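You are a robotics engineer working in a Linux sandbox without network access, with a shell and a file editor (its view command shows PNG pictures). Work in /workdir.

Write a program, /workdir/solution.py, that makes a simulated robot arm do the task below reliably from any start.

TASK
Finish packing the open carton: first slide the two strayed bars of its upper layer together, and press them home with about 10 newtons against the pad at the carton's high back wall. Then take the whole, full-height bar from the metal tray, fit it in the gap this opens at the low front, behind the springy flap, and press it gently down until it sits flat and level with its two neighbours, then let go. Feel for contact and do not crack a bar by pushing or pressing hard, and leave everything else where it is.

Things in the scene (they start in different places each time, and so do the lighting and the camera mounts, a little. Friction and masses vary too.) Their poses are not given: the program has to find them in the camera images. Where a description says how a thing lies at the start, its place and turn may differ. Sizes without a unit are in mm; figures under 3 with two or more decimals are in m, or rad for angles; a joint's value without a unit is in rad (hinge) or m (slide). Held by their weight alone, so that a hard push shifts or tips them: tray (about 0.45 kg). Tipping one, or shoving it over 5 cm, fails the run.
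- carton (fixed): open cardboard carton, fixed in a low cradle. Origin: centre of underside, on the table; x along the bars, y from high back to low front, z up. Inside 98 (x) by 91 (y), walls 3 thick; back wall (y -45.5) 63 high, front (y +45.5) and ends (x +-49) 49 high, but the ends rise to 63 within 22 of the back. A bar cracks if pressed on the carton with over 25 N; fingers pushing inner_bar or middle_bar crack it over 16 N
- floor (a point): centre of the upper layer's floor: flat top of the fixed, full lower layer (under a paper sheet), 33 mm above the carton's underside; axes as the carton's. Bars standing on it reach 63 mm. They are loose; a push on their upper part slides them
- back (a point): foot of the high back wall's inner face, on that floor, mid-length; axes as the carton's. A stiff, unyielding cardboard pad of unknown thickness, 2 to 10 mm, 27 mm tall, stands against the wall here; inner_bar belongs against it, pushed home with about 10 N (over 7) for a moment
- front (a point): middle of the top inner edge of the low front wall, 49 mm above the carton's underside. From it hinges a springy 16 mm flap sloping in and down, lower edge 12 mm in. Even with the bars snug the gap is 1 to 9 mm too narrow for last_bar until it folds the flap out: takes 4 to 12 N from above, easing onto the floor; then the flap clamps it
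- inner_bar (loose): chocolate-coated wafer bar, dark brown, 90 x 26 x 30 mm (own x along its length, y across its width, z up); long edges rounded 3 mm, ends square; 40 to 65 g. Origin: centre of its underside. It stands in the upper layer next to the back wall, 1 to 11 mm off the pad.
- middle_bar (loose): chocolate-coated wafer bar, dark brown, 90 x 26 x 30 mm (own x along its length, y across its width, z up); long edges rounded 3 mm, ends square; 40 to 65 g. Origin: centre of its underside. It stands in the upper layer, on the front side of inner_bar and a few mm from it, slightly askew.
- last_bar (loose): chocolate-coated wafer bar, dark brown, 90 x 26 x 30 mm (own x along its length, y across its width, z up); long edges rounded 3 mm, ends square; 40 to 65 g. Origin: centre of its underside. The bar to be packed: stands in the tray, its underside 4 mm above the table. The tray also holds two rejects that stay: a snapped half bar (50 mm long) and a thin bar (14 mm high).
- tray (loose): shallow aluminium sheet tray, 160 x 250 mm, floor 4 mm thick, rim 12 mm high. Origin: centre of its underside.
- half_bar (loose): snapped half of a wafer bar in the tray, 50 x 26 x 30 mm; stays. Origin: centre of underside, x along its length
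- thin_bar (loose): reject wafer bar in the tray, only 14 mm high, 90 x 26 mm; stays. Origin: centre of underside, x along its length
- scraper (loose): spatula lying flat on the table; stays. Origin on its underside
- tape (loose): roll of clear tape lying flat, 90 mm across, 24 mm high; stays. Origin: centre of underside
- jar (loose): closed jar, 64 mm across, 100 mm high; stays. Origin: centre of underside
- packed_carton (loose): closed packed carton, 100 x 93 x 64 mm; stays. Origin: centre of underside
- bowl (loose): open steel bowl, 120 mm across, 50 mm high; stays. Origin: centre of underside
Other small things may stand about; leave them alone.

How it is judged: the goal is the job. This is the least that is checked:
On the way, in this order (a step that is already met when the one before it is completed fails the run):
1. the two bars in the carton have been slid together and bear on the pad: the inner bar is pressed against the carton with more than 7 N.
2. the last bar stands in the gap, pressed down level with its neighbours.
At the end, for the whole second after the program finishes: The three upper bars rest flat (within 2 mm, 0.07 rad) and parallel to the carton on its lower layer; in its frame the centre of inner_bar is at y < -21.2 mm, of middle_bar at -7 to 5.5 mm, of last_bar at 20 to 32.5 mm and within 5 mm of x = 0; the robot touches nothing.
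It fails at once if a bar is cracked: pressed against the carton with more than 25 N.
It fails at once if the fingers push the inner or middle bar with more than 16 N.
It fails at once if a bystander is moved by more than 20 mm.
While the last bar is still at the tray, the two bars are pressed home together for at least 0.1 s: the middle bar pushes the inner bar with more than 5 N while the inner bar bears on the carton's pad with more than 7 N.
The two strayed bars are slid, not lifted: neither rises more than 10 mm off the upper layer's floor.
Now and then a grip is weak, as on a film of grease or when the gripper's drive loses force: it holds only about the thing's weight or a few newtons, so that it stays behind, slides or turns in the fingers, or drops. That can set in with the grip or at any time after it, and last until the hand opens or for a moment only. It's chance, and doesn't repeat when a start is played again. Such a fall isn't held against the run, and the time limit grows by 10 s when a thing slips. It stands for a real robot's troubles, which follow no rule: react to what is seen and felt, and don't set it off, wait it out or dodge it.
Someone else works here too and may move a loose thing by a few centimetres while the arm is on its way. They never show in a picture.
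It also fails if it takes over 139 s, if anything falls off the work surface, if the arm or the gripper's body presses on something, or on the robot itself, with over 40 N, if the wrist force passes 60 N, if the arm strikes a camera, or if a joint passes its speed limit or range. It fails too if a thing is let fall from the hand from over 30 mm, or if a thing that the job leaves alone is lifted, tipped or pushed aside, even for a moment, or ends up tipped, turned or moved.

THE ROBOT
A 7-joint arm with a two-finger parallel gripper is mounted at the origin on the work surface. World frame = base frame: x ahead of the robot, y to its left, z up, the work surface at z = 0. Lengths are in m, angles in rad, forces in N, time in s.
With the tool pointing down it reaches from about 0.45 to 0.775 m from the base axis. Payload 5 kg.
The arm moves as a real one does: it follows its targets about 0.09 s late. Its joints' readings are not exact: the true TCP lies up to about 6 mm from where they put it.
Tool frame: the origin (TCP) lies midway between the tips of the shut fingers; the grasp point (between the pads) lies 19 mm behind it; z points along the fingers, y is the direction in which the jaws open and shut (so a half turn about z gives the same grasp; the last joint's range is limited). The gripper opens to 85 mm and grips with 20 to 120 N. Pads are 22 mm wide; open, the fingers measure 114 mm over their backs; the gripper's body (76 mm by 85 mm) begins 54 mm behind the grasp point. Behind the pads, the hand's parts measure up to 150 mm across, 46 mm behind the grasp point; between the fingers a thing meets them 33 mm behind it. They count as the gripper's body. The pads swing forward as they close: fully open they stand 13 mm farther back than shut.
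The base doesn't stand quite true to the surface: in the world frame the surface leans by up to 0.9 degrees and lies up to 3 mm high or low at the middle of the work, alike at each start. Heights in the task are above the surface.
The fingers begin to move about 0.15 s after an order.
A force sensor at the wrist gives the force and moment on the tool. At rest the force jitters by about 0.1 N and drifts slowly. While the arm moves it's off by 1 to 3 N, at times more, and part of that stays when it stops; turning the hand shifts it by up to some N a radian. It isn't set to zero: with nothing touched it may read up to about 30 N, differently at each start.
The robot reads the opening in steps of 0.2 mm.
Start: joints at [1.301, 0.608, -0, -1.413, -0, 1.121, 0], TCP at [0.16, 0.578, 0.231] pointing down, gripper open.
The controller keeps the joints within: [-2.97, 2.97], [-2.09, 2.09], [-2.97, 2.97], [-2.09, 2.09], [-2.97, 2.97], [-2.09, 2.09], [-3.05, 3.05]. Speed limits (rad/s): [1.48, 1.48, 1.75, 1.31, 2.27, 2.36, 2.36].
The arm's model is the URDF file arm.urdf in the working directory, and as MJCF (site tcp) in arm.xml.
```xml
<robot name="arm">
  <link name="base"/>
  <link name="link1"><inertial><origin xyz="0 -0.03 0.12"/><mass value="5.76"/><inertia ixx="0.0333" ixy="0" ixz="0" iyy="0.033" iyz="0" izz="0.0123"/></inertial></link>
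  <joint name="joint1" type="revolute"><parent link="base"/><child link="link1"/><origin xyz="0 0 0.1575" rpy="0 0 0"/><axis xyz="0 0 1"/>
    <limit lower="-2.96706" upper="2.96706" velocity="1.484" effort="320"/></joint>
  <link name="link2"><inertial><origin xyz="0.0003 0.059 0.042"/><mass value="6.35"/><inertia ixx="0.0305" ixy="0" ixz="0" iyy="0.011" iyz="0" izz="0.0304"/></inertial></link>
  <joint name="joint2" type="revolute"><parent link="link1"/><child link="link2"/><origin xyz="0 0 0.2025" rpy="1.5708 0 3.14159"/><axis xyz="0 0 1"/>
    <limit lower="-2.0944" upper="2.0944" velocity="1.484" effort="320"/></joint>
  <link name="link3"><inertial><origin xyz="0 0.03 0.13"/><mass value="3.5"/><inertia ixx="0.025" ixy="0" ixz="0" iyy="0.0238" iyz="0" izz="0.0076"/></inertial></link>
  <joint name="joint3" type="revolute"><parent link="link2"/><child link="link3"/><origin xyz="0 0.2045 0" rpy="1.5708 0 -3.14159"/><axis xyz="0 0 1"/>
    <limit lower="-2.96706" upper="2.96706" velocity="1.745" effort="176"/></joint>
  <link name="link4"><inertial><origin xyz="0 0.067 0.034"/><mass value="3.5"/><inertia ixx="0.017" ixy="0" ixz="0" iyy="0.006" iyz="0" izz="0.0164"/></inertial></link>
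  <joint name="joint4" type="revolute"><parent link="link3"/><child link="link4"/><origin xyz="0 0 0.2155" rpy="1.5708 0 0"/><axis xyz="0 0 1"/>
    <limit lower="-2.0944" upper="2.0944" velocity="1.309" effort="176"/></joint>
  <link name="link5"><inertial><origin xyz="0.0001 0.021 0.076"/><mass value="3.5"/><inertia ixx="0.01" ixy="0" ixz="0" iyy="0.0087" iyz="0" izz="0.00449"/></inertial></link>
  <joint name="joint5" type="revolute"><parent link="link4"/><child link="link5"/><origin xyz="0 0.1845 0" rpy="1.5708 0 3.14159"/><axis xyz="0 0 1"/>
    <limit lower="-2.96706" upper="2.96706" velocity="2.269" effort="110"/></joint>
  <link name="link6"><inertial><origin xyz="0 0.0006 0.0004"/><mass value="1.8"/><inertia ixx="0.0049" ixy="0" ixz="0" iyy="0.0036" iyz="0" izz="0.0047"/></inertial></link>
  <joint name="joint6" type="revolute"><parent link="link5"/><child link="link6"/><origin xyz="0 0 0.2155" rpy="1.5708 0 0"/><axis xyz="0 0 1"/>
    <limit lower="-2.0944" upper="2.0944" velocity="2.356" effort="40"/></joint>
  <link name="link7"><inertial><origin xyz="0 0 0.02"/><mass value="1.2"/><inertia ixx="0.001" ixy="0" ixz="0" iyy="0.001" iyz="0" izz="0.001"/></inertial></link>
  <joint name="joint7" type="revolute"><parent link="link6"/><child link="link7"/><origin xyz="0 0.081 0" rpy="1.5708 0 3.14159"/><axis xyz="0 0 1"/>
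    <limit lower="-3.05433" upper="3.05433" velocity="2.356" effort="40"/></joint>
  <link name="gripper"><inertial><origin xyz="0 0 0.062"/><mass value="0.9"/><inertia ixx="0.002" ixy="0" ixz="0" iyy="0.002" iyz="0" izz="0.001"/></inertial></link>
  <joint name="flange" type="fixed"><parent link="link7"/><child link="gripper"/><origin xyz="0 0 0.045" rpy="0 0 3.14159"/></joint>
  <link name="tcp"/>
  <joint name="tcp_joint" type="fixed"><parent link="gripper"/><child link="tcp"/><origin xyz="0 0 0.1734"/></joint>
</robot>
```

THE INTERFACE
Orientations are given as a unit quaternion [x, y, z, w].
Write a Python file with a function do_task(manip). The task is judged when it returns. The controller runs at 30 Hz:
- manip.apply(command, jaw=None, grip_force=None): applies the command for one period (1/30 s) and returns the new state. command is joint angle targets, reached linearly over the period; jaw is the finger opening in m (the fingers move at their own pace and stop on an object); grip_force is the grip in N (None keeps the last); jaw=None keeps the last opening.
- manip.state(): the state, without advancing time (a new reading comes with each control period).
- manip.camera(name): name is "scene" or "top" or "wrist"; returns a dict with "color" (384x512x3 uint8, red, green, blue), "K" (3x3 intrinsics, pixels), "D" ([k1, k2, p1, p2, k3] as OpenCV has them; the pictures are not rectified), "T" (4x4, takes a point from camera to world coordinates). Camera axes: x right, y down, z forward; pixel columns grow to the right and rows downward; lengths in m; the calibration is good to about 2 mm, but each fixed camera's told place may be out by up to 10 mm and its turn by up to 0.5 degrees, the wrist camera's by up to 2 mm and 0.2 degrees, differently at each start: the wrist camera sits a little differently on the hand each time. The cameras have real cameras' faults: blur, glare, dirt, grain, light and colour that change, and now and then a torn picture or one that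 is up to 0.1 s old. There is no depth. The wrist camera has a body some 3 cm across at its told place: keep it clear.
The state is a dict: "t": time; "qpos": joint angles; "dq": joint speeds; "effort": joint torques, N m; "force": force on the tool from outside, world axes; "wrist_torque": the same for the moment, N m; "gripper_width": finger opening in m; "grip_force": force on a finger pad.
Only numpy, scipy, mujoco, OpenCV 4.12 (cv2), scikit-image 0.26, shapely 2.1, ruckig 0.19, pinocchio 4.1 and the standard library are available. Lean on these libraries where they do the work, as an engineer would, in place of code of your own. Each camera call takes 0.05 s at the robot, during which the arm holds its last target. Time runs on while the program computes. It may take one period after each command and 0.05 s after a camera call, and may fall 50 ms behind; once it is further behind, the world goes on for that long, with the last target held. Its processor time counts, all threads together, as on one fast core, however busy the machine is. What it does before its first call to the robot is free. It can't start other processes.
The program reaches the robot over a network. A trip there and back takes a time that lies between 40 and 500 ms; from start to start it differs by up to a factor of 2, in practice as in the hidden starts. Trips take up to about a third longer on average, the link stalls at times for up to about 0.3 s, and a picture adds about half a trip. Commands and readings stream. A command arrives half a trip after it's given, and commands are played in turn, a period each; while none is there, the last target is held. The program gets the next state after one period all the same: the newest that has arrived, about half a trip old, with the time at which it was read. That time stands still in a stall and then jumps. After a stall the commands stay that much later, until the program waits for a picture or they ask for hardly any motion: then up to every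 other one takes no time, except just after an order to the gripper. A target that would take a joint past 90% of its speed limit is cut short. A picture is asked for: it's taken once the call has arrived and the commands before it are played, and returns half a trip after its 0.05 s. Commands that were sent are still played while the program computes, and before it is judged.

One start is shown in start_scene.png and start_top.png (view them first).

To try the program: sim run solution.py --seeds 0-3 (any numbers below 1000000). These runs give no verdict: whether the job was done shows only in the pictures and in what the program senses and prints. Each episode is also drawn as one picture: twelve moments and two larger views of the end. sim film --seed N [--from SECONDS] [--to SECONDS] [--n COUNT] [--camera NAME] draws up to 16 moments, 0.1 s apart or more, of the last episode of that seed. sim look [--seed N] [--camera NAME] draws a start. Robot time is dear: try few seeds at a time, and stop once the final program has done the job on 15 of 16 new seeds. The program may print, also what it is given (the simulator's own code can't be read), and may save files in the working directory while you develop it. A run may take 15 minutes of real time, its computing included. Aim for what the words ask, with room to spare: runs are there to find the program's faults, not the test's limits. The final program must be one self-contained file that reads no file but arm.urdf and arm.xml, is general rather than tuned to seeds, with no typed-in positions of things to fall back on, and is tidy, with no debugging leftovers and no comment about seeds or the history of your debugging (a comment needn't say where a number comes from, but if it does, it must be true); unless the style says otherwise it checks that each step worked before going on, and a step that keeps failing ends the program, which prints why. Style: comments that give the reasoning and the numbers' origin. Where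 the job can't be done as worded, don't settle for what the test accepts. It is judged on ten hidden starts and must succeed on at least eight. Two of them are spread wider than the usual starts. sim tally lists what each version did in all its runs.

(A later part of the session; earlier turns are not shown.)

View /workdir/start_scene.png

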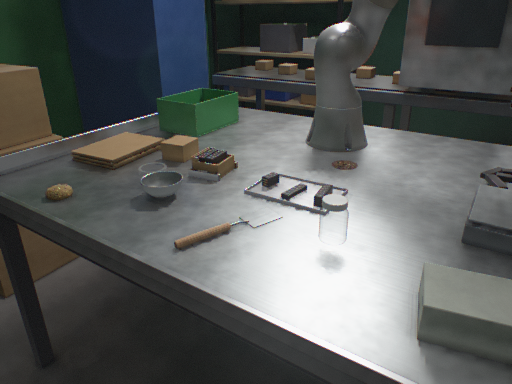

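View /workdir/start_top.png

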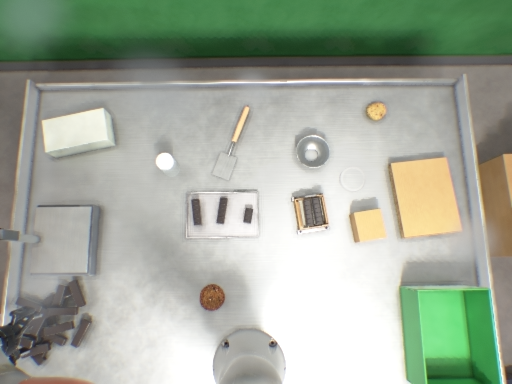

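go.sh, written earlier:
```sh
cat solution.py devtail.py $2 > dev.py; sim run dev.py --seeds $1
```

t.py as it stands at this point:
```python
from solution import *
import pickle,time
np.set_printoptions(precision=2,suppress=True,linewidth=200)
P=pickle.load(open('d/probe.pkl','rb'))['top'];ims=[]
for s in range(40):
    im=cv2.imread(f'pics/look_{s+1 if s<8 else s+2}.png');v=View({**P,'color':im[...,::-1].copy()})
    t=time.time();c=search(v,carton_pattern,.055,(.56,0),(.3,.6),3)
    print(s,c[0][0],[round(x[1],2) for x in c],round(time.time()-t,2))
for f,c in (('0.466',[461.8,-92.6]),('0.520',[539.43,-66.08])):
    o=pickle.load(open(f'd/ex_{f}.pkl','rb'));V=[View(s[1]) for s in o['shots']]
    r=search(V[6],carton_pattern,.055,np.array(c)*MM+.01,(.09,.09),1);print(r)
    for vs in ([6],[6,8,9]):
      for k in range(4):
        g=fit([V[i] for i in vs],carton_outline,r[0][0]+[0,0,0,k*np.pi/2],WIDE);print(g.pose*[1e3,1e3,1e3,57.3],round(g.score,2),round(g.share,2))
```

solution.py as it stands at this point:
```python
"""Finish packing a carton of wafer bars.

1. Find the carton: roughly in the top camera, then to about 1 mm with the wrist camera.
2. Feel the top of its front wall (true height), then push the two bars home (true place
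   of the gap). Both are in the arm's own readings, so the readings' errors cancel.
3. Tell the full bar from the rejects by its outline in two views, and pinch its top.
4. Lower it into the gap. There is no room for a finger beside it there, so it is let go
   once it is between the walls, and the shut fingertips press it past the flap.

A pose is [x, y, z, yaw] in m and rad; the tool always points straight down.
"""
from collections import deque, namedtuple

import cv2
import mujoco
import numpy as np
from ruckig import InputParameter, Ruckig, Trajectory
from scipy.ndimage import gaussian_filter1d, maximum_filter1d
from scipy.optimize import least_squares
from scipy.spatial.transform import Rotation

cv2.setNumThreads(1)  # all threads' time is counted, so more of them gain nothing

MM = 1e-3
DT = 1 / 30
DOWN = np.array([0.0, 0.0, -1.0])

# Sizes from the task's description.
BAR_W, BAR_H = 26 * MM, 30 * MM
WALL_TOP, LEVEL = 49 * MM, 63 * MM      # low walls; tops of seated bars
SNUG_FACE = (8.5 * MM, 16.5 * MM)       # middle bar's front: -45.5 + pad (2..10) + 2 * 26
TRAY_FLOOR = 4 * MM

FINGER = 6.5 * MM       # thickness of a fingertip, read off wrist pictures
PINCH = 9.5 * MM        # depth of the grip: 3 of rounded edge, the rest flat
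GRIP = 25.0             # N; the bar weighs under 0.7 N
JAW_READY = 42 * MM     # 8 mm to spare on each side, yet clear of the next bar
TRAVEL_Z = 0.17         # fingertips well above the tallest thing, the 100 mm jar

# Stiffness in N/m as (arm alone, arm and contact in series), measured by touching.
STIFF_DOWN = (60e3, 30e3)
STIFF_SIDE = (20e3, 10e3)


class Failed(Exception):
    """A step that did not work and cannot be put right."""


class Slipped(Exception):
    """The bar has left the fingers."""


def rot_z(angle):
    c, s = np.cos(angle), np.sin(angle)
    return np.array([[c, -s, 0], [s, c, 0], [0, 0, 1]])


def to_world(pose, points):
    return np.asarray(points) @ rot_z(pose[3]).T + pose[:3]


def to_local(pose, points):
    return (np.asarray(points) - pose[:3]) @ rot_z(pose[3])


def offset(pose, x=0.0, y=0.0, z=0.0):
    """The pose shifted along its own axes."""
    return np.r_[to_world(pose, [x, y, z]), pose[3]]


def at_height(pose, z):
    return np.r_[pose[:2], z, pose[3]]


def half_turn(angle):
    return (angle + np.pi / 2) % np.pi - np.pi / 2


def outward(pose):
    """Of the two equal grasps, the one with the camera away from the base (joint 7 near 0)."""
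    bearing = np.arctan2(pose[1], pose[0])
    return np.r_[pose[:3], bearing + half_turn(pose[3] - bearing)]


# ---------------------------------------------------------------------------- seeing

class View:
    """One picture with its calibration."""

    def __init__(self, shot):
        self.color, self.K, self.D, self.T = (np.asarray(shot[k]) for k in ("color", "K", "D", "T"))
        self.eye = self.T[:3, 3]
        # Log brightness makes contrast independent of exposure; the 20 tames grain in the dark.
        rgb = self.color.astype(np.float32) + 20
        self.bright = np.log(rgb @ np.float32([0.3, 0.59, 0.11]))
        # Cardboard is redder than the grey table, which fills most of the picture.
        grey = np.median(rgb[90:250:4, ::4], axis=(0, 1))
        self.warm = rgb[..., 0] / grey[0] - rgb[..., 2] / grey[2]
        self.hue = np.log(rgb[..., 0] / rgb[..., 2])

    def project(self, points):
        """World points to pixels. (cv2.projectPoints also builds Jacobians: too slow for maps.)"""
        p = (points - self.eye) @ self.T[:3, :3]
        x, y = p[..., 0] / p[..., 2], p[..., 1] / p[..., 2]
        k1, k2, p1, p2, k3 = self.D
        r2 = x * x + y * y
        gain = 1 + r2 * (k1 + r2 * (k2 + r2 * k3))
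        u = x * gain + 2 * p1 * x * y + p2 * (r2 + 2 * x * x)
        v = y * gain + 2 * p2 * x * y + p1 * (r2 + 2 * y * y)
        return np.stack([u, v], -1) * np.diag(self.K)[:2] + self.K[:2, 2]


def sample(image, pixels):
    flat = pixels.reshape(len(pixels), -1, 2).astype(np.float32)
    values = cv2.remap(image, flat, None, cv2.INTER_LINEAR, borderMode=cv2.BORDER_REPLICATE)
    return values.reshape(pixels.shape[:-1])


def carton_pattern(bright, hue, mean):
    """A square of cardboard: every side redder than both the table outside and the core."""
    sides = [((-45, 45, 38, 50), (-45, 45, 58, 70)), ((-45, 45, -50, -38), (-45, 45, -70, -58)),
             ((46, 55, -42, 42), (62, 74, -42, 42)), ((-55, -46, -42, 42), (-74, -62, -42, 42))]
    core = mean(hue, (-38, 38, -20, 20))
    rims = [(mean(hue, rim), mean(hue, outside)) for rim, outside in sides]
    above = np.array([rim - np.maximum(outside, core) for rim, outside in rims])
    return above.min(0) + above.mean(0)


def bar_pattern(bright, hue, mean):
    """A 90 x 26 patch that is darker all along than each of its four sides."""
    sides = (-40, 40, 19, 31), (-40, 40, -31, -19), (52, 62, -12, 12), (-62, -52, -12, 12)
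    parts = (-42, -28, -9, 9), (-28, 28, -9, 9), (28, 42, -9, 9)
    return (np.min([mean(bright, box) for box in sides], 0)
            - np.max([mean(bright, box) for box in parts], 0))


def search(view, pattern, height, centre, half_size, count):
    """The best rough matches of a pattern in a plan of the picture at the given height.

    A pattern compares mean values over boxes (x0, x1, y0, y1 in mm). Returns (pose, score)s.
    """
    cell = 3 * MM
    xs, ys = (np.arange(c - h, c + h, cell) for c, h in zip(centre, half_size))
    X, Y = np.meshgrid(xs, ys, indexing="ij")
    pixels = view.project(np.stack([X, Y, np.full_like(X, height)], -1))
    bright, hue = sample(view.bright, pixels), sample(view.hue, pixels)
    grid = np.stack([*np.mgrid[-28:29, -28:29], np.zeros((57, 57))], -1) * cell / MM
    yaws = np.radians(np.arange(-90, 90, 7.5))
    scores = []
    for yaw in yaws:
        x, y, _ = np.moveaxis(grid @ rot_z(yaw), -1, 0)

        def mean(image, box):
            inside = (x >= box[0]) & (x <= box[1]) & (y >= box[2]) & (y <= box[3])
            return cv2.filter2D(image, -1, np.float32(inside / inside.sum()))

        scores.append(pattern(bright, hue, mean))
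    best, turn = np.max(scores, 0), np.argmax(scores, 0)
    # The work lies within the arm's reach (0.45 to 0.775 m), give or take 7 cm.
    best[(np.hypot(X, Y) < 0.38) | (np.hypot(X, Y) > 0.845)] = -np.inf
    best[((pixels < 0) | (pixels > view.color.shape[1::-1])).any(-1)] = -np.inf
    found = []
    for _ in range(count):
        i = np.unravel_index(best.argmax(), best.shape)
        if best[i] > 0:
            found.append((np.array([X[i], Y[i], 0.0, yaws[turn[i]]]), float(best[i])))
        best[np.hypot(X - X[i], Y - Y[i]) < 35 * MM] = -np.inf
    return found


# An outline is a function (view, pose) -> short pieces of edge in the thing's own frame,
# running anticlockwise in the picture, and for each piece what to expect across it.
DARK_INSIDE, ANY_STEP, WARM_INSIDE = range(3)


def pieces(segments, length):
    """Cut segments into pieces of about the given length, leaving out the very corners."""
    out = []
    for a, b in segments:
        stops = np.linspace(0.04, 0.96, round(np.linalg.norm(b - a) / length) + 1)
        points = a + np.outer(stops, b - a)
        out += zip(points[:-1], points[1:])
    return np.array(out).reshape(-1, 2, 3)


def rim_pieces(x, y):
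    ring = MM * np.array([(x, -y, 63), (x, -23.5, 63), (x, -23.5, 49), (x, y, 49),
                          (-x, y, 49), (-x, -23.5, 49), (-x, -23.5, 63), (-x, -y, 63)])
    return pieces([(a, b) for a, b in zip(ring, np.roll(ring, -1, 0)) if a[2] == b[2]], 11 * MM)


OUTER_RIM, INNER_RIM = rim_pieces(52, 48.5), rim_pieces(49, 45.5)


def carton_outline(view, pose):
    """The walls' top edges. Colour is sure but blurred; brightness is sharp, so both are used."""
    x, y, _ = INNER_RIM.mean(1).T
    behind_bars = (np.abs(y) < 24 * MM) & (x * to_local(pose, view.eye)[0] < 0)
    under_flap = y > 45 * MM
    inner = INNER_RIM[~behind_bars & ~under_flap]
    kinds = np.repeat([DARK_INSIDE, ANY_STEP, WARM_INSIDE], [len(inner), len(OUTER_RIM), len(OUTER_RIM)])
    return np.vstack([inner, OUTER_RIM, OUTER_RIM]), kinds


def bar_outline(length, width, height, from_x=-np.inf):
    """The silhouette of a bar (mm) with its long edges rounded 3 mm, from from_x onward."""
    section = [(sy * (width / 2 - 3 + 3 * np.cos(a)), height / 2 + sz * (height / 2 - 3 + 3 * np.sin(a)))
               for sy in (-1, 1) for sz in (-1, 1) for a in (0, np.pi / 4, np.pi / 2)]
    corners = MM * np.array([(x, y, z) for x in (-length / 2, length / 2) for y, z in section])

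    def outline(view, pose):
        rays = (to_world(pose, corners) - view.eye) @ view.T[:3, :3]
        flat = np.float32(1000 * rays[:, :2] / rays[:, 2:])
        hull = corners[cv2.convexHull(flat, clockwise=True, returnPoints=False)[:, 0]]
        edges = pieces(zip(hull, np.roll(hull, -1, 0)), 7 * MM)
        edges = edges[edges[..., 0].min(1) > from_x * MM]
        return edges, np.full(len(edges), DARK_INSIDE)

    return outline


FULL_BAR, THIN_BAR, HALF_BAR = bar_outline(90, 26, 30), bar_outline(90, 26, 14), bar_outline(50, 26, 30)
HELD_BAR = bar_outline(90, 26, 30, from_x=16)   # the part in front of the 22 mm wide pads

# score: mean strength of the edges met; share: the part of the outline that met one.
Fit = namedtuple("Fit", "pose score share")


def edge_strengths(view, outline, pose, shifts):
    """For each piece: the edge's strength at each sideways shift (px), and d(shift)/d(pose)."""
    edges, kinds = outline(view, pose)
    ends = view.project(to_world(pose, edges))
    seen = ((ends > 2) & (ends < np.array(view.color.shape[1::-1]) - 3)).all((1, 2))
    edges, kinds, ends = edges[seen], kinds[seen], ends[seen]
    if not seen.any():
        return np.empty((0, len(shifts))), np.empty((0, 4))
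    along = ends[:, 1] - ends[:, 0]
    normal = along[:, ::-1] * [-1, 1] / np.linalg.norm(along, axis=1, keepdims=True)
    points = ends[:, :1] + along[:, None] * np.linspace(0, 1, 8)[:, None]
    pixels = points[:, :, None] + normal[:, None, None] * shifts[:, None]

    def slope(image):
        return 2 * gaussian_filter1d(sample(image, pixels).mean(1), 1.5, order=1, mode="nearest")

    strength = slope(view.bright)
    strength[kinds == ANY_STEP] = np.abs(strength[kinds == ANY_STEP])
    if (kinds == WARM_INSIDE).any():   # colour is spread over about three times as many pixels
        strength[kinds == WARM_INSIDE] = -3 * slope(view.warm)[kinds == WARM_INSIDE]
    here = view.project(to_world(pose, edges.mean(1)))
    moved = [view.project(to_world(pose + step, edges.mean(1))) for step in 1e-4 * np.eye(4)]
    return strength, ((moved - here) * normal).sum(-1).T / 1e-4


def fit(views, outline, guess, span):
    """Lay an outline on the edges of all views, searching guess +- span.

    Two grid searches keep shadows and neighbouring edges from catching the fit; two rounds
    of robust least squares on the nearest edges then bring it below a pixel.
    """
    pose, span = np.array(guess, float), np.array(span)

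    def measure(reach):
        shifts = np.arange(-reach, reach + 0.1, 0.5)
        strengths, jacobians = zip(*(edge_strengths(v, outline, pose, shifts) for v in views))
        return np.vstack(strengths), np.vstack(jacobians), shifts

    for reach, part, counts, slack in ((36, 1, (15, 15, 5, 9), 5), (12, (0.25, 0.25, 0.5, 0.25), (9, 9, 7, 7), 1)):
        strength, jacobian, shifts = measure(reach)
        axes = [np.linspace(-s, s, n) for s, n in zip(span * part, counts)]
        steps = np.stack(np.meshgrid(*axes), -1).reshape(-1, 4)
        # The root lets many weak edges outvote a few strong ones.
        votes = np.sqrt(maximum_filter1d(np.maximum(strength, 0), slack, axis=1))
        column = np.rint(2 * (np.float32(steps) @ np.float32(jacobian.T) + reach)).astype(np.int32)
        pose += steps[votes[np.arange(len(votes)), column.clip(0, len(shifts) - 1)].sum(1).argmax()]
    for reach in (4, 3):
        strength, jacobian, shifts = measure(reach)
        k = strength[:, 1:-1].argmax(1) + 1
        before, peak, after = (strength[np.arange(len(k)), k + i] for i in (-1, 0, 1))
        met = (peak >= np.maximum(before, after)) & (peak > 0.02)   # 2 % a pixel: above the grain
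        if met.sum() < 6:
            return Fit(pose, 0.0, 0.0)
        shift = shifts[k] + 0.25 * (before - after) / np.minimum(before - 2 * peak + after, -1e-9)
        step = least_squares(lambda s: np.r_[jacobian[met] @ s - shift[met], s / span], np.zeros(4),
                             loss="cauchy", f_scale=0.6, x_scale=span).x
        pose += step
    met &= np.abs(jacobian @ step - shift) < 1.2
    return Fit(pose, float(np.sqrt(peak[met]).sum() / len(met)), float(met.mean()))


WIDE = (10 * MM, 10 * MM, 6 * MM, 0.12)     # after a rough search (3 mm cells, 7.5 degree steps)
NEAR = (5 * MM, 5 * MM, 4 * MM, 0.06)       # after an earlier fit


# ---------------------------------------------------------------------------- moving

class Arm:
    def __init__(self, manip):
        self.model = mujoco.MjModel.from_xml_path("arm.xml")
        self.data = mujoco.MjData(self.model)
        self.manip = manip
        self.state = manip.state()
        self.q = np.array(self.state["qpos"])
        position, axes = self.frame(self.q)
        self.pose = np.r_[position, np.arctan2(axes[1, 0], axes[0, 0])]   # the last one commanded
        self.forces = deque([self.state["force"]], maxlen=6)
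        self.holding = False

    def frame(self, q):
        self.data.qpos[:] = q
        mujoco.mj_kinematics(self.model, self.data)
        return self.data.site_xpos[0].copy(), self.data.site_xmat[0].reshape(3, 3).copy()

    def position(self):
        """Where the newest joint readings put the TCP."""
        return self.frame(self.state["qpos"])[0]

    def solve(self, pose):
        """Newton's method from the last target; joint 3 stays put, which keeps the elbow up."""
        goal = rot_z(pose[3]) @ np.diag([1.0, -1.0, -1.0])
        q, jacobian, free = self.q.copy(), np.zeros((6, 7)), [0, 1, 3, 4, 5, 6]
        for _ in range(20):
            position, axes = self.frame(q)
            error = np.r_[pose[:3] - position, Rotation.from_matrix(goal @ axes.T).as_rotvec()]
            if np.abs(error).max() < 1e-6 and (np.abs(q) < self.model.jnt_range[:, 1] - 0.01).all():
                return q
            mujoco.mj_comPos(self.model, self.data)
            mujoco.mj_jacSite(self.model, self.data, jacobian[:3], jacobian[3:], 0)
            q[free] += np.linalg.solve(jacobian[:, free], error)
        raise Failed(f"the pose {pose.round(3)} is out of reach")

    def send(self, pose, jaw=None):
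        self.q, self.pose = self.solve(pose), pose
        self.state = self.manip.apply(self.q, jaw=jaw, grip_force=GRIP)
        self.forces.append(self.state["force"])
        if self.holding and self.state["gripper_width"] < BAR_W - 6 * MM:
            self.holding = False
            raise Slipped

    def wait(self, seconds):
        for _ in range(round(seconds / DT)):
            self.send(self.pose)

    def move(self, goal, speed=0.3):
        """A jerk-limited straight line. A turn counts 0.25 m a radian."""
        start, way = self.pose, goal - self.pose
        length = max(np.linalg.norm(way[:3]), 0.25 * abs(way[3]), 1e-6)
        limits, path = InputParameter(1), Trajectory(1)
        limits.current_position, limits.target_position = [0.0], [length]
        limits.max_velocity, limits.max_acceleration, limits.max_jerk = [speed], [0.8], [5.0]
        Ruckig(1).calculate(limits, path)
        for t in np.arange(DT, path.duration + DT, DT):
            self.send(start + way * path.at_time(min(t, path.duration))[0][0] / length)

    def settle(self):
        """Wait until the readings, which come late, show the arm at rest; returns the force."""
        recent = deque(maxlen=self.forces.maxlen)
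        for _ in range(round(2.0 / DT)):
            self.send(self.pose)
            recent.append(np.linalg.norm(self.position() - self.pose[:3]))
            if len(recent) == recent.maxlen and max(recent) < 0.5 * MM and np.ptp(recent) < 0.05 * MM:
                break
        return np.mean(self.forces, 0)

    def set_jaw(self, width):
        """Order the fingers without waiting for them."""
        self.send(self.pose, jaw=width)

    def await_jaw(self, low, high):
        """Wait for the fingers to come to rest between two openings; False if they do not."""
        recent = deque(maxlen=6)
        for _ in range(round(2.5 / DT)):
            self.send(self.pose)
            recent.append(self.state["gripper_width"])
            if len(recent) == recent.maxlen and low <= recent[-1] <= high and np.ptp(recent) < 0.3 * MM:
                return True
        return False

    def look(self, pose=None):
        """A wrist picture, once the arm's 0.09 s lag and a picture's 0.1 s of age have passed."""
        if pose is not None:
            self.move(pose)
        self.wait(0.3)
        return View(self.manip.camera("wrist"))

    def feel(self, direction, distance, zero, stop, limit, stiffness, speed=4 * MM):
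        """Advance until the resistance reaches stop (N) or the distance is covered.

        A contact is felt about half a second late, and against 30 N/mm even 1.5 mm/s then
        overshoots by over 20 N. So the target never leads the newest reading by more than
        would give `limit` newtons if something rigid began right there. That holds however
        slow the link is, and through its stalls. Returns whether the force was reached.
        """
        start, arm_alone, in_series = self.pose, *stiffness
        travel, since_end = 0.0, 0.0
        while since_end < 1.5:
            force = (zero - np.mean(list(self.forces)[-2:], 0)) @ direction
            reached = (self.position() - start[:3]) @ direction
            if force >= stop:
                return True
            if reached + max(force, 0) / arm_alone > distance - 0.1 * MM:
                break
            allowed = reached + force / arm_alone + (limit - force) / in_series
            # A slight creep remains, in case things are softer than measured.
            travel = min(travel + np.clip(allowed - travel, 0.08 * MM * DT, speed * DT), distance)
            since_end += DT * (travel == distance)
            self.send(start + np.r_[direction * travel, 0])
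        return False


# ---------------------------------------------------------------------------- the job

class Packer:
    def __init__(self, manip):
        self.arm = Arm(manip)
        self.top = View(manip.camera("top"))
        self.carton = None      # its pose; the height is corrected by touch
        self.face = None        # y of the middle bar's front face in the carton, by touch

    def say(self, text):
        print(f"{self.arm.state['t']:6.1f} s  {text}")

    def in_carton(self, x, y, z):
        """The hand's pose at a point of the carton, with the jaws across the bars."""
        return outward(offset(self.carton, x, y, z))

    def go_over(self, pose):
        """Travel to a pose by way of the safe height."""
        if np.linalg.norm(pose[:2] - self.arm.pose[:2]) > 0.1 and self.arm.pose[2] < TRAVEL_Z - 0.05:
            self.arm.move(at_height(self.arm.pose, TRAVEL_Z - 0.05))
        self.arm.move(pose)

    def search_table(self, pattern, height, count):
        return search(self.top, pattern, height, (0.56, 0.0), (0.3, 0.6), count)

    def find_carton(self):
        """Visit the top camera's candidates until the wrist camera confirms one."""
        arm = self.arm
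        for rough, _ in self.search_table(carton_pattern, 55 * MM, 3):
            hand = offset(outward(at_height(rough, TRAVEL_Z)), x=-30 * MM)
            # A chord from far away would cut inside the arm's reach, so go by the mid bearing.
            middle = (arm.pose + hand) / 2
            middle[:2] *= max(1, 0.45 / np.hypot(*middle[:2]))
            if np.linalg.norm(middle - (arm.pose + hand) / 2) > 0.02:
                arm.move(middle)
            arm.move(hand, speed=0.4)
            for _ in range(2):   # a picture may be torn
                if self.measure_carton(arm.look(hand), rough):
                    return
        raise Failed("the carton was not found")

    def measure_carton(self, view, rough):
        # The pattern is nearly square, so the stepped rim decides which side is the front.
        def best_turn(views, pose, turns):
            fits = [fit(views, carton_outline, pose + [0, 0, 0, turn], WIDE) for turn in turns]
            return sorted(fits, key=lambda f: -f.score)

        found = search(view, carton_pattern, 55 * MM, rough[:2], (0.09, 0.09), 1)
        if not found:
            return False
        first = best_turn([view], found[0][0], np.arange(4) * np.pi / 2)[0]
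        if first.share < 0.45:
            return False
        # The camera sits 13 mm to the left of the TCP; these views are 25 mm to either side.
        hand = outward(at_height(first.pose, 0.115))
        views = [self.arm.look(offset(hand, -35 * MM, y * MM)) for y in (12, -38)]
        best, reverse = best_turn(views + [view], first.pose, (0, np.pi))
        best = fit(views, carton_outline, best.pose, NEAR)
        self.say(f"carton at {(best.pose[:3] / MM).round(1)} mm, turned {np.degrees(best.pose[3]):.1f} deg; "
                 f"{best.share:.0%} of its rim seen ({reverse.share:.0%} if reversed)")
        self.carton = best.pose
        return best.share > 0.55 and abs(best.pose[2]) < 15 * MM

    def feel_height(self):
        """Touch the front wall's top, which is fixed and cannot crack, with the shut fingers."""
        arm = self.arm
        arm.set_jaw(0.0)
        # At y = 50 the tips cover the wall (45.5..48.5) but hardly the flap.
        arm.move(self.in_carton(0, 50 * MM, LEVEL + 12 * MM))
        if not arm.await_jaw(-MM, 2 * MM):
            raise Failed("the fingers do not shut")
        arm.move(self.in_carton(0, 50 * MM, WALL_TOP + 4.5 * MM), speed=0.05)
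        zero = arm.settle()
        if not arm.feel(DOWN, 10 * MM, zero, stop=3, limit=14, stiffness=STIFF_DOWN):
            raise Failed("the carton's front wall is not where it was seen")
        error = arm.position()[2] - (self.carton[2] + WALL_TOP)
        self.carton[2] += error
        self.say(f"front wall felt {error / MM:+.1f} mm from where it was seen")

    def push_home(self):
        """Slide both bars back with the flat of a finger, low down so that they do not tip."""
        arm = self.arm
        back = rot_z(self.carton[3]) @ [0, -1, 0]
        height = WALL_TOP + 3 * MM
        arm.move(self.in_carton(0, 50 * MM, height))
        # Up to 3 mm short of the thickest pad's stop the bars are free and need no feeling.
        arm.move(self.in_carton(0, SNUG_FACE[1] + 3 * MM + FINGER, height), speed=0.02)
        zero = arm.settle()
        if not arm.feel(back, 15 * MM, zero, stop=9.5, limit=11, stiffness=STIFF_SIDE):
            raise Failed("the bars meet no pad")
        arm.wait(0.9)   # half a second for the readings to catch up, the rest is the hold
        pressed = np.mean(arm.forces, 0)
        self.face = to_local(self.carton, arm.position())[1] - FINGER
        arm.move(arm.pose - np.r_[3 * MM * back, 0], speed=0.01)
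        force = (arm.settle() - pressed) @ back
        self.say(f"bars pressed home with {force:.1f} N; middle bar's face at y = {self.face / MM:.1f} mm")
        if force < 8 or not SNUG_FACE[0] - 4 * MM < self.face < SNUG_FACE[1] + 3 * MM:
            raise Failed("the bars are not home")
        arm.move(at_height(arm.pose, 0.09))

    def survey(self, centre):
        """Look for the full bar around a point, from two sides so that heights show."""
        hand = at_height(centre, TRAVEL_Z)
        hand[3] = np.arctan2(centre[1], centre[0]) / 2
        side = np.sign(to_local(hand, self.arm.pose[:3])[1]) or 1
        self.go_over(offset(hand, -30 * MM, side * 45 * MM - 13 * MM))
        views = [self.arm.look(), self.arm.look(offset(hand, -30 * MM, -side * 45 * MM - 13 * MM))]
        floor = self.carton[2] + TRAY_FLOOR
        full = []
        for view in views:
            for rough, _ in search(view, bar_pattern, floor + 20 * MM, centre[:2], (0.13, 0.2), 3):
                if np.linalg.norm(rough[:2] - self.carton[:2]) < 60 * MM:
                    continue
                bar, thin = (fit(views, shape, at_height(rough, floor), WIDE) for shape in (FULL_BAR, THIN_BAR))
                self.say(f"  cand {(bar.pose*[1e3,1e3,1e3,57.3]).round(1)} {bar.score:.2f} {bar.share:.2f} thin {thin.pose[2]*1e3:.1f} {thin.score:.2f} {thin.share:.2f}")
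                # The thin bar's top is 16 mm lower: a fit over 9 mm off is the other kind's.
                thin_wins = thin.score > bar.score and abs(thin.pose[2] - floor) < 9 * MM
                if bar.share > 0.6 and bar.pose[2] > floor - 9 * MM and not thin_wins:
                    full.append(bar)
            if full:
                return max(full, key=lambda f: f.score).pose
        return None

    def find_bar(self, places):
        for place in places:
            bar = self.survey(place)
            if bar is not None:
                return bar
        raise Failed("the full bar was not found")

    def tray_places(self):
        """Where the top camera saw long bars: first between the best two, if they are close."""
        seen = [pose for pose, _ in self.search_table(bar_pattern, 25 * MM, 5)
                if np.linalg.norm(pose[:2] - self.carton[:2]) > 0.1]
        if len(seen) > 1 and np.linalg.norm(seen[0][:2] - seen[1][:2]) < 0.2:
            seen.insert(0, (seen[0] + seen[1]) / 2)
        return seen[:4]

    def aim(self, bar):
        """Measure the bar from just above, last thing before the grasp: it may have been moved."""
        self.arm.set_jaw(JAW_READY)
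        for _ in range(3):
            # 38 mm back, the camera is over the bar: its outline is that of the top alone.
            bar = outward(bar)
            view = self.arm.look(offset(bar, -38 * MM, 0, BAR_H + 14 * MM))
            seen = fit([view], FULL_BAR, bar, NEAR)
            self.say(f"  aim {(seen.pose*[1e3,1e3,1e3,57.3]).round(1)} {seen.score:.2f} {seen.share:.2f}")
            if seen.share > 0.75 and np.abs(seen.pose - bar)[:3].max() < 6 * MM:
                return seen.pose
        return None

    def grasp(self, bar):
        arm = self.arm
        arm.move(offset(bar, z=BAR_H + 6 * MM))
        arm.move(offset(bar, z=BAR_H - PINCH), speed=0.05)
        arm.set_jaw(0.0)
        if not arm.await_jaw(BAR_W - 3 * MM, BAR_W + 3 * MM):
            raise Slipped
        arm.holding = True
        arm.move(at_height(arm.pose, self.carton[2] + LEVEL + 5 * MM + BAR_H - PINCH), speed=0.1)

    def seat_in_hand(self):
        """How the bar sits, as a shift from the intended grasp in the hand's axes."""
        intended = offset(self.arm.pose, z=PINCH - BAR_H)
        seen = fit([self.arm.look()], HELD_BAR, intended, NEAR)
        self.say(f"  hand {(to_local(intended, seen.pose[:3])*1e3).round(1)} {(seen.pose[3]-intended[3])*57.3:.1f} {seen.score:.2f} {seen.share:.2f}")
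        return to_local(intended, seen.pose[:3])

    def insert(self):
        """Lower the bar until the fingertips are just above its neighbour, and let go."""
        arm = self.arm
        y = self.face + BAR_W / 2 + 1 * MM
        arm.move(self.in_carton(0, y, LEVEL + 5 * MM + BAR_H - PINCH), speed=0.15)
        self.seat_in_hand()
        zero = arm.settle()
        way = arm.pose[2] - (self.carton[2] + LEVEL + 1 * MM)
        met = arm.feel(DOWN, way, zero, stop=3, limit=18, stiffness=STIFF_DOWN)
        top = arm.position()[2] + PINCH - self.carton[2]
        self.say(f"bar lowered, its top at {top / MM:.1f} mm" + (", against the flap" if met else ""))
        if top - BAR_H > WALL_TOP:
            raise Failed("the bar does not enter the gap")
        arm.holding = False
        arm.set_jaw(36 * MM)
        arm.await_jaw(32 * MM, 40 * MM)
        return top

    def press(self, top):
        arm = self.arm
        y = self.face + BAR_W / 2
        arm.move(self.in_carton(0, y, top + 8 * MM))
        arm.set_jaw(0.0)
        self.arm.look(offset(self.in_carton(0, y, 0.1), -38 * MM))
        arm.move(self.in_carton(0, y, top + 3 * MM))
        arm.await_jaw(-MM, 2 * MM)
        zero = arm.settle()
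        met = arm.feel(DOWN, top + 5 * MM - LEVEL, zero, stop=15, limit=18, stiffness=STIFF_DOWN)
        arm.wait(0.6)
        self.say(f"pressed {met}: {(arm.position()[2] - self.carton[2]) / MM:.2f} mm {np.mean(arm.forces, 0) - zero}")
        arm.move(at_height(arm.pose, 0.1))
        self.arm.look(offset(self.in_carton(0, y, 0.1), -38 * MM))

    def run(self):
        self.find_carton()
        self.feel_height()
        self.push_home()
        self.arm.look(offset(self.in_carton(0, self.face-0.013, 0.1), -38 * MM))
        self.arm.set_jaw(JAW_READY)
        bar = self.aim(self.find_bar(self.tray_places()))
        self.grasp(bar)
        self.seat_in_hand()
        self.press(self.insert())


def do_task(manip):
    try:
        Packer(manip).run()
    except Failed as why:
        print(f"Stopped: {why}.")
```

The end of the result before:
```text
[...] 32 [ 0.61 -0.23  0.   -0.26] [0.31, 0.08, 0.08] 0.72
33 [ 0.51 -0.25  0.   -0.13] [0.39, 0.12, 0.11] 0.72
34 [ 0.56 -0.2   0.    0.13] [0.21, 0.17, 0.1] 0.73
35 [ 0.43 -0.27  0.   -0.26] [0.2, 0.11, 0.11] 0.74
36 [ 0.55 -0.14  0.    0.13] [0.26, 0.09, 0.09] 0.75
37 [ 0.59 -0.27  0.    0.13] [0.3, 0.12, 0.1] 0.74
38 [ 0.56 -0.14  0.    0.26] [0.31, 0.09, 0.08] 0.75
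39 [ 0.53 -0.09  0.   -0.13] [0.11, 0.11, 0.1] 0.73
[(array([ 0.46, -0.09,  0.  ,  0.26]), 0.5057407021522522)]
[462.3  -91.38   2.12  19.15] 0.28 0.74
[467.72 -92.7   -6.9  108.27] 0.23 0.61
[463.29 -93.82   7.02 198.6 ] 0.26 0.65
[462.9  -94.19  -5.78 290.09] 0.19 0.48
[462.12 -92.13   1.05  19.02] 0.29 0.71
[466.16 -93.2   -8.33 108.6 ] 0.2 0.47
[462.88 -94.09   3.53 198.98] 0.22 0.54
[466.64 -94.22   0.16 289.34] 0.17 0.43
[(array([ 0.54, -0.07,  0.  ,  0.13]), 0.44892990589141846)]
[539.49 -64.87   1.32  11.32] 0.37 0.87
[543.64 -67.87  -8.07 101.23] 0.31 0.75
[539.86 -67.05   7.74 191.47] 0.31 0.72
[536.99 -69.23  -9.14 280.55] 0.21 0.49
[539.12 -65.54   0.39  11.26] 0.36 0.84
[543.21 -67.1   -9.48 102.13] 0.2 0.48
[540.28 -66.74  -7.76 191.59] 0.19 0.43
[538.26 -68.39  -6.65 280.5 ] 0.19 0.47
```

```bash
cd /workdir; cat > t.py <<'E'
from solution import *
import pickle,time
P=pickle.load(open('d/probe.pkl','rb'))['top'];ims=[]
for s in (14,18,19,22,23,25,27,39):
    im=cv2.imread(f'pics/look_{s+2}.png');v=View({**P,'color':im[...,::-1].copy()})
    c=lambda a:cv2.resize(a[140:280,150:410],None,fx=2.3,fy=2.3,interpolation=cv2.INTER_CUBIC)
    g=lambda a:cv2.cvtColor(np.clip(a,0,255).astype('u1'),8)
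    ims.append(np.hstack([c(im),c(g((v.hue-np.median(v.hue[140:280,150:410]))*600+80))]))
cv2.imwrite('m.png',cv2.resize(np.vstack([np.hstack(ims[i*2:i*2+2]) for i in range(4)]),None,fx=.8,fy=.8))
E
python t.py
```

View /workdir/m.png

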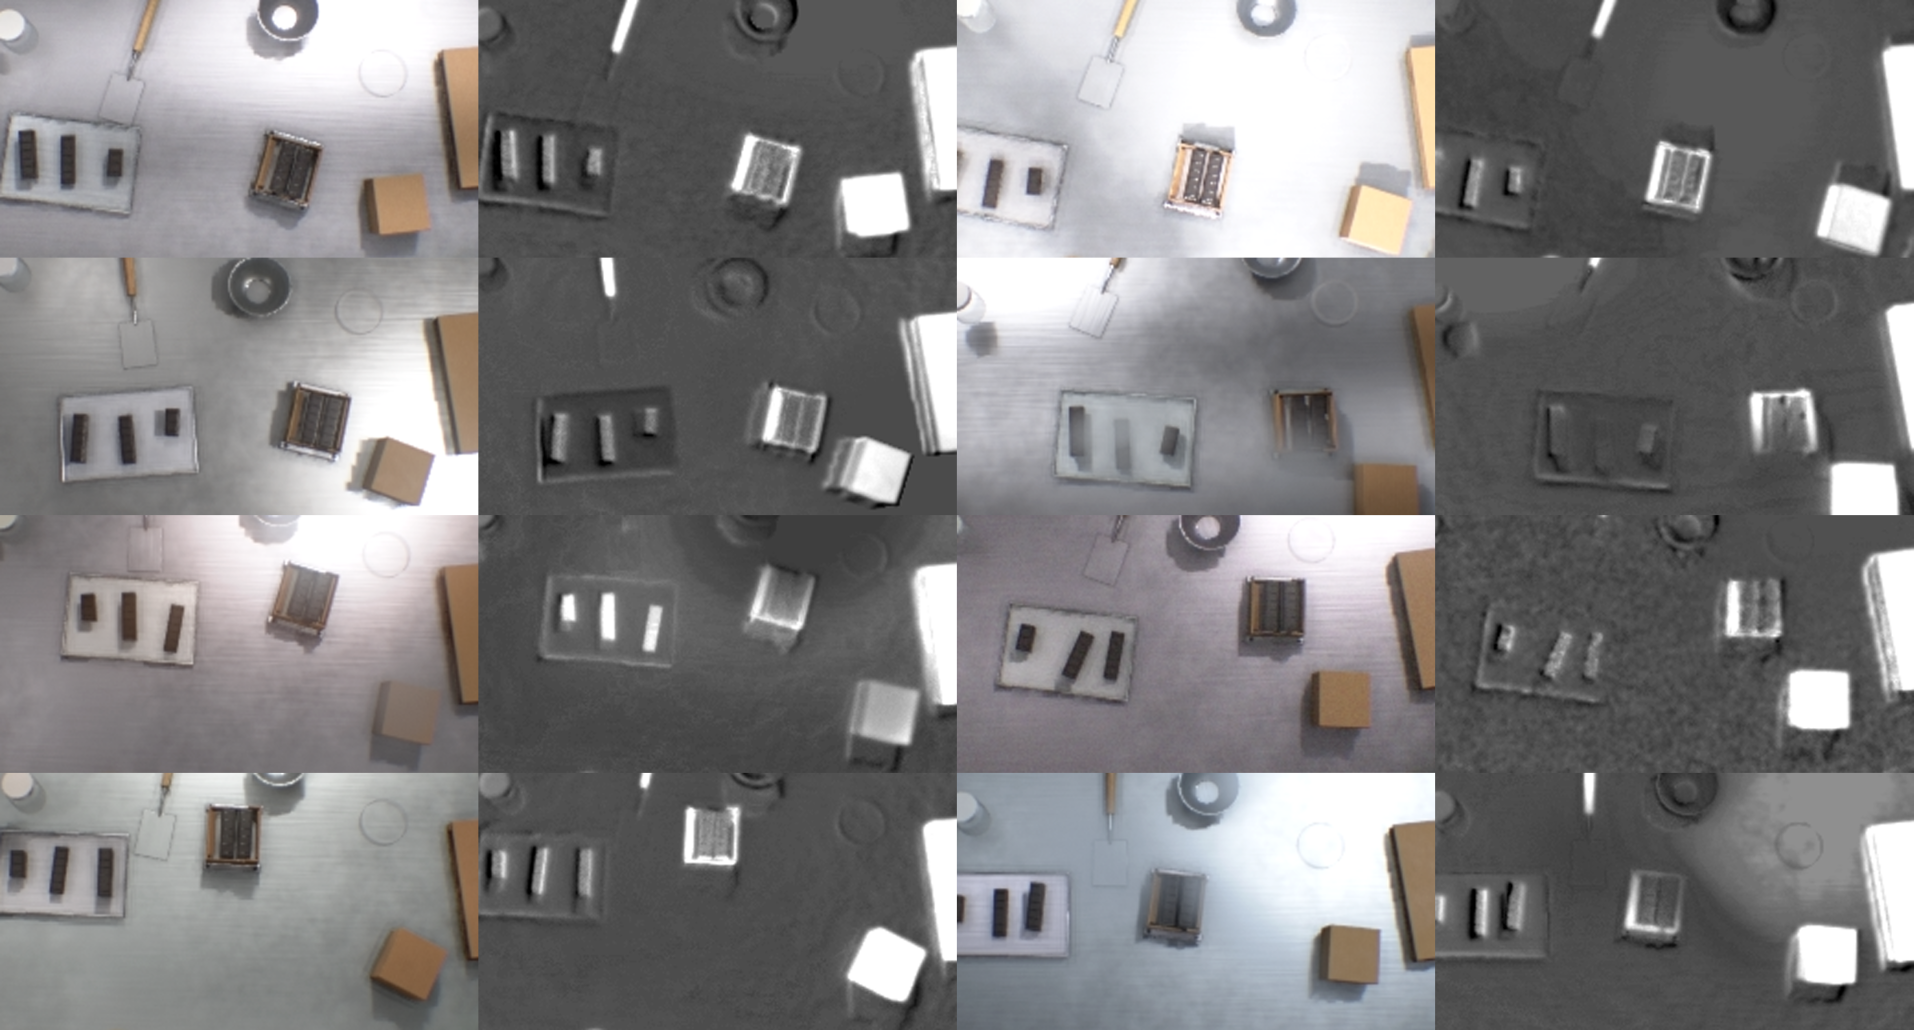

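```bash
cd /workdir; python - <<'E'
s=open('solution.py').read()
a=s.index("def carton_pattern");b=s.index("def bar_pattern")
s=s[:a]+'''def carton_pattern(bright, hue, mean):
    """A square redder than the table on every side, and, unlike a closed box, hollow."""
    sides = [((-45, 45, 34, 49), (-45, 45, 58, 70)), ((-45, 45, -49, -34), (-45, 45, -70, -58)),
             ((40, 54, -42, 42), (62, 74, -42, 42)), ((-54, -40, -42, 42), (-74, -62, -42, 42))]
    rims = np.array([mean(hue, rim) for rim, _ in sides])
    square = (rims - [mean(hue, outside) for _, outside in sides]).min(0)
    core = (-38, 38, -20, 20)
    darker = (mean(bright, sides[0][0]) + mean(bright, sides[1][0])) / 2 - mean(bright, core)
    hollow = rims[:2].mean(0) - mean(hue, core) + 0.3 * darker
    return np.sqrt(np.maximum(square, 0) * np.maximum(hollow, 0))


'''+s[b:]
s=s.replace("""are 25 mm to either side""","are 35 mm to either side").replace("for y in (12, -38)]","for y in (22, -48)]")
s=s.replace("""        best, reverse = best_turn(views + [view], first.pose, (0, np.pi))""","""        best, reverse = best_turn(views + [view], first.pose, np.arange(4) * np.pi / 2)[:2]""")
open('solution.py','w').write(s)
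E
for s in $(seq 40 69); do sim look --seed $s --camera top >/dev/null; done
cat > t.py <<'E'
from solution import *
import pickle,time
np.set_printoptions(precision=2,suppress=True,linewidth=200)
P=pickle.load(open('d/probe.pkl','rb'))['top'];ims=[]
for s in range(70):
    im=cv2.imread(f'pics/look_{s+1 if s<8 else s+2}.png');v=View({**P,'color':im[...,::-1].copy()})
    c=search(v,carton_pattern,.055,(.56,0),(.3,.6),3);b=search(v,bar_pattern,.025,(.56,0),(.3,.6),3)
    print(s,c[0][0],[round(x[1],2) for x in c],b[0][0][:2],b[1][0][:2],[round(x[1],2) for x in b])
E
python t.py; sh go.sh 0
```

```text
0 [ 0.46 -0.09  0.    0.26] [0.23, 0.11, 0.06] [0.44 0.31] [0.45 0.13] [0.8, 0.57, 0.25]
1 [ 0.54 -0.07  0.    0.26] [0.29, 0.05, 0.04] [0.49 0.17] [0.51 0.26] [0.59, 0.42, 0.25]
2 [ 0.62 -0.24  0.    0.26] [0.29, 0.11, 0.08] [0.56 0.08] [0.57 0.  ] [0.78, 0.53, 0.39]
3 [ 0.53 -0.34  0.    0.  ] [0.24, 0.12, 0.05] [0.54 0.01] [0.54 0.09] [0.82, 0.48, 0.38]
4 [ 0.53 -0.22  0.    0.13] [0.2, 0.05, 0.05] [0.57 0.07] [0.59 0.14] [0.82, 0.78, 0.32]
5 [ 0.51 -0.07  0.   -0.26] [0.3, 0.06, 0.05] [0.46 0.3 ] [ 0.79 -0.23] [0.36, 0.27, 0.23]
6 [ 0.5  -0.17  0.   -0.13] [0.23, 0.07, 0.06] [0.49 0.12] [0.48 0.21] [0.77, 0.72, 0.17]
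7 [ 0.49 -0.21  0.   -0.13] [0.26, 0.1, 0.07] [0.46 0.17] [0.46 0.09] [0.69, 0.64, 0.35]
8 [ 0.65 -0.16  0.   -0.26] [0.29, 0.15, 0.07] [0.63 0.3 ] [0.62 0.23] [0.81, 0.72, 0.47]
9 [ 0.6  -0.12  0.    0.26] [0.26, 0.06, 0.05] [0.52 0.25] [0.54 0.17] [0.74, 0.43, 0.28]
10 [ 0.47 -0.26  0.   -0.13] [0.22, 0.07, 0.06] [0.45 0.08] [ 0.46 -0.  ] [0.83, 0.7, 0.22]
11 [ 0.51 -0.31  0.    0.13] [0.16, 0.05, 0.04] [0.46 0.02] [0.49 0.15] [0.43, 0.36, 0.2]
12 [ 0.49 -0.05  0.   -0.26] [0.27, 0.09, 0.08] [0.49 0.32] [0.5  0.24] [0.81, 0.75, 0.37]
13 [ 0.58 -0.16  0.   -0.13] [0.25, 0.13, 0.08] [0.52 0.13] [0.53 0.06] [0.72, 0.46, 0.36]
14 [ 0.46 -0.21  0.   -0.39] [0.21, 0.11, 0.05] [0.48 0.19] [0.49 0.27] [0.79, 0.69, 0.42]
15 [ 0.62 -0.13  0.    0.26] [0.19, 0.1, 0.06] [0.56 0.11] [0.59 0.28] [0.84, 0.68, 0.35]
16 [ 0.5  -0.23  0.    0.26] [0.25, 0.07, 0.05] [0.5  0.05] [0.49 0.22] [0.62, 0.59, 0.37]
17 [ 0.57 -0.22  0.   -0.13] [0.28, 0.12, 0.05] [0.53 0.17] [0.56 0.26] [0.87, 0.66, 0.42]
18 [ 0.45 -0.13  0.   -0.26] [0.2, 0.1, 0.05] [0.44 0.25] [0.46 0.33] [0.56, 0.47, 0.29]
19 [ 0.47 -0.25  0.   -0.13] [0.15, 0.12, 0.05] [0.44 0.08] [0.45 0.18] [0.82, 0.6, 0.27]
20 [ 0.44 -0.19  0.   -0.26] [0.21, 0.08, 0.06] [0.46 0.1 ] [0.46 0.27] [0.71, 0.6, 0.35]
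21 [ 0.53 -0.16  0.   -0.13] [0.28, 0.06, 0.06] [0.48 0.21] [0.49 0.29] [0.77, 0.66, 0.34]
22 [ 0.47 -0.31  0.    0.13] [0.09, 0.06, 0.06] [0.46 0.1 ] [ 0.83 -0.01] [0.3, 0.26, 0.24]
23 [ 0.61 -0.23  0.   -0.26] [0.09, 0.07, 0.05] [0.59 0.08] [0.57 0.  ] [0.7, 0.5, 0.24]
24 [ 0.51 -0.2   0.    0.13] [0.31, 0.16, 0.15] [0.46 0.01] [0.49 0.18] [0.91, 0.85, 0.55]
25 [ 0.59 -0.26  0.    0.  ] [0.13, 0.05, 0.05] [0.52 0.03] [0.52 0.09] [0.72, 0.57, 0.37]
26 [ 0.57 -0.23  0.   -0.26] [0.27, 0.06, 0.05] [0.56 0.06] [ 0.56 -0.01] [0.69, 0.62, 0.28]
27 [ 0.65 -0.11  0.    0.  ] [0.18, 0.1, 0.06] [0.6  0.21] [0.59 0.13] [0.76, 0.64, 0.29]
28 [ 0.54 -0.08  0.    0.  ] [0.22, 0.07, 0.05] [0.57 0.34] [0.58 0.26] [0.72, 0.58, 0.33]
29 [ 0.46 -0.15  0.    0.13] [0.3, 0.09, 0.08] [0.47 0.19] [0.46 0.13] [0.79, 0.56, 0.27]
30 [ 0.53 -0.28  0.    0.26] [0.21, 0.08, 0.05] [0.45 0.11] [0.44 0.05] [0.8, 0.63, 0.45]
31 [ 0.55 -0.2   0.   -0.13] [0.23, 0.06, 0.05] [0.5  0.22] [0.49 0.15] [0.66, 0.65, 0.24]
32 [ 0.61 -0.23  0.   -0.26] [0.22, 0.05, 0.05] [0.56 0.16] [ 0.54 -0.01] [0.52, 0.43, 0.17]
33 [ 0.51 -0.25  0.   -0.26] [0.29, 0.07, 0.06] [0.51 0.16] [ 0.51 -0.01] [0.83, 0.7, 0.3]
34 [ 0.56 -0.2   0.    0.13] [0.24, 0.17, 0.06] [0.57 0.12] [0.58 0.04] [0.91, 0.74, 0.48]
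35 [ 0.43 -0.27  0.   -0.13] [0.22, 0.07, 0.07] [0.43 0.04] [0.43 0.21] [0.8, 0.66, 0.33]
36 [ 0.55 -0.14  0.    0.13] [0.23, 0.08, 0.05] [0.58 0.12] [0.61 0.29] [0.7, 0.66, 0.3]
37 [ 0.59 -0.27  0.    0.26] [0.26, 0.05, 0.04] [ 0.55 -0.05] [0.57 0.11] [0.82, 0.56, 0.34]
38 [ 0.56 -0.14  0.    0.26] [0.3, 0.09, 0.05] [0.61 0.21] [0.61 0.14] [0.74, 0.57, 0.34]
39 [ 0.53 -0.08  0.    0.  ] [0.08, 0.07, 0.06] [0.52 0.24] [0.53 0.18] [0.92, 0.78, 0.31]
40 [ 0.42 -0.28  0.   -0.13] [0.2, 0.07, 0.06] [0.4  0.08] [0.41 0.16] [0.85, 0.65, 0.35]
41 [ 0.44 -0.19  0.   -0.13] [0.2, 0.07, 0.05] [0.46 0.24] [0.45 0.08] [0.72, 0.63, 0.24]
42 [ 0.43 -0.12  0.   -0.39] [0.23, 0.06, 0.06] [0.45 0.2 ] [0.44 0.28] [0.74, 0.62, 0.31]
43 [ 0.56 -0.15  0.    0.26] [0.31, 0.09, 0.05] [0.53 0.15] [0.58 0.3 ] [0.74, 0.66, 0.22]
44 [ 0.62 -0.21  0.   -0.13] [0.21, 0.07, 0.05] [0.57 0.04] [0.55 0.12] [0.65, 0.51, 0.28]
45 [ 0.43 -0.22  0.    0.13] [0.19, 0.08, 0.04] [0.43 0.06] [0.46 0.23] [0.6, 0.57, 0.16]
46 [ 0.48 -0.13  0.   -0.26] [0.25, 0.07, 0.06] [0.5  0.35] [0.5  0.19] [0.74, 0.65, 0.27]
47 [ 0.52 -0.23  0.   -0.13] [0.26, 0.06, 0.05] [0.51 0.11] [0.5 0.2] [0.41, 0.39, 0.27]
48 [ 0.45 -0.13  0.    0.13] [0.29, 0.13, 0.11] [0.48 0.28] [0.26 0.6 ] [0.73, 0.49, 0.4]
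49 [ 0.51 -0.2   0.    0.  ] [0.25, 0.08, 0.05] [0.47 0.08] [0.46 0.14] [0.85, 0.57, 0.26]
50 [ 0.5  -0.06  0.   -0.39] [0.23, 0.13, 0.07] [0.52 0.38] [0.51 0.3 ] [0.75, 0.61, 0.34]
51 [ 0.46 -0.27  0.   -0.26] [0.31, 0.09, 0.09] [0.48 0.13] [0.48 0.21] [0.72, 0.55, 0.29]
52 [ 0.59 -0.06  0.   -0.39] [0.34, 0.08, 0.06] [0.57 0.34] [0.55 0.18] [0.76, 0.67, 0.36]
53 [ 0.53 -0.22  0.    0.  ] [0.1, 0.08, 0.07] [0.44 0.07] [0.46 0.25] [0.87, 0.64, 0.24]
54 [ 0.52 -0.08  0.    0.  ] [0.25, 0.07, 0.06] [0.56 0.17] [0.56 0.26] [0.75, 0.63, 0.27]
55 [ 0.53 -0.19  0.    0.26] [0.25, 0.05, 0.04] [0.6 0.2] [0.58 0.12] [0.7, 0.63, 0.37]
56 [ 0.54 -0.1   0.    0.13] [0.23, 0.05, 0.04] [0.53 0.15] [0.54 0.32] [0.7, 0.51, 0.25]
57 [ 0.45 -0.24  0.    0.  ] [0.24, 0.1, 0.06] [0.44 0.04] [0.46 0.12] [0.74, 0.63, 0.31]
58 [ 0.51 -0.22  0.    0.13] [0.27, 0.06, 0.04] [0.5  0.08] [0.55 0.23] [0.8, 0.68, 0.27]
59 [ 0.51 -0.12  0.   -0.13] [0.27, 0.06, 0.06] [0.48 0.19] [0.47 0.12] [0.73, 0.51, 0.21]
60 [ 0.46 -0.2   0.   -0.26] [0.18, 0.07, 0.06] [0.48 0.16] [0.5  0.23] [0.78, 0.72, 0.3]
61 [ 0.63 -0.2   0.    0.  ] [0.22, 0.07, 0.05] [0.6  0.23] [0.57 0.07] [0.71, 0.58, 0.29]
62 [ 0.45 -0.29  0.   -0.13] [0.24, 0.07, 0.06] [0.44 0.18] [0.42 0.11] [0.76, 0.73, 0.24]
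63 [ 0.46 -0.05  0.    0.  ] [0.26, 0.07, 0.07] [0.43 0.32] [0.42 0.16] [0.68, 0.57, 0.23]
64 [ 0.64 -0.12  0.   -0.26] [0.18, 0.09, 0.05] [0.58 0.26] [0.58 0.17] [0.56, 0.46, 0.33]
65 [ 0.5  -0.1   0.    0.13] [0.3, 0.17, 0.08] [0.52 0.2 ] [0.53 0.27] [0.79, 0.67, 0.3]
66 [ 0.67 -0.17  0.    0.13] [0.26, 0.05, 0.05] [0.6  0.17] [0.62 0.26] [0.87, 0.51, 0.23]
67 [ 0.48 -0.08  0.    0.  ] [0.28, 0.1, 0.06] [0.54 0.35] [0.52 0.19] [0.81, 0.75, 0.35]
68 [ 0.6  -0.21  0.    0.  ] [0.15, 0.06, 0.06] [0.56 0.15] [0.56 0.07] [0.94, 0.87, 0.45]
69 [ 0.55 -0.25  0.    0.26] [0.29, 0.08, 0.06] [ 0.49 -0.02] [ 0.74 -0.25] [0.78, 0.38, 0.36]
seed 0: ran (78.82 s, 2.17 s of it while the program computed)
  peaks (forces smoothed over 0.04 s; joint_speed as a share of its limit): {'wrist_N': 27.43, 'joint_speed': 0.67}
  printed:
       8.6 s  carton at [461.8 -92.4   0.6] mm, turned 19.1 deg; 78% of its rim seen (58% if reversed)
      16.8 s  front wall felt +0.1 mm from where it was seen
      22.9 s  bars pressed home with 10.3 N; middle bar's face at y = 17.4 mm
      29.7 s    cand [441.6 138.6   3.6  -7. ] 0.47 0.89 thin 18.5 0.43 0.78
      29.7 s    cand [435.4 314.1  -8.7   0.7] 0.39 0.70 thin 7.6 0.54 0.96
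      29.7 s    cand [472.4 325.4  -0.5  52.5] 0.08 0.28 thin -1.9 0.10 0.35
      31.9 s    aim [442.1 137.7   5.9  -7.4] 0.56 0.92
      35.7 s    hand [-0.9 -2.6 -1.8] 0.7 0.47 0.83
      38.3 s    hand [-1.5  0.3 -1.8] 0.3 0.36 0.73
      58.6 s  bar lowered, its top at 73.6 mm
      75.2 s  pressed True: 62.48 mm [-5.99089593  1.40672345 26.66326367]
    d/r_d4d0332d.pkl
seed 0 drawn, picture: /workdir/pics/film_4_0.png
1 run
```

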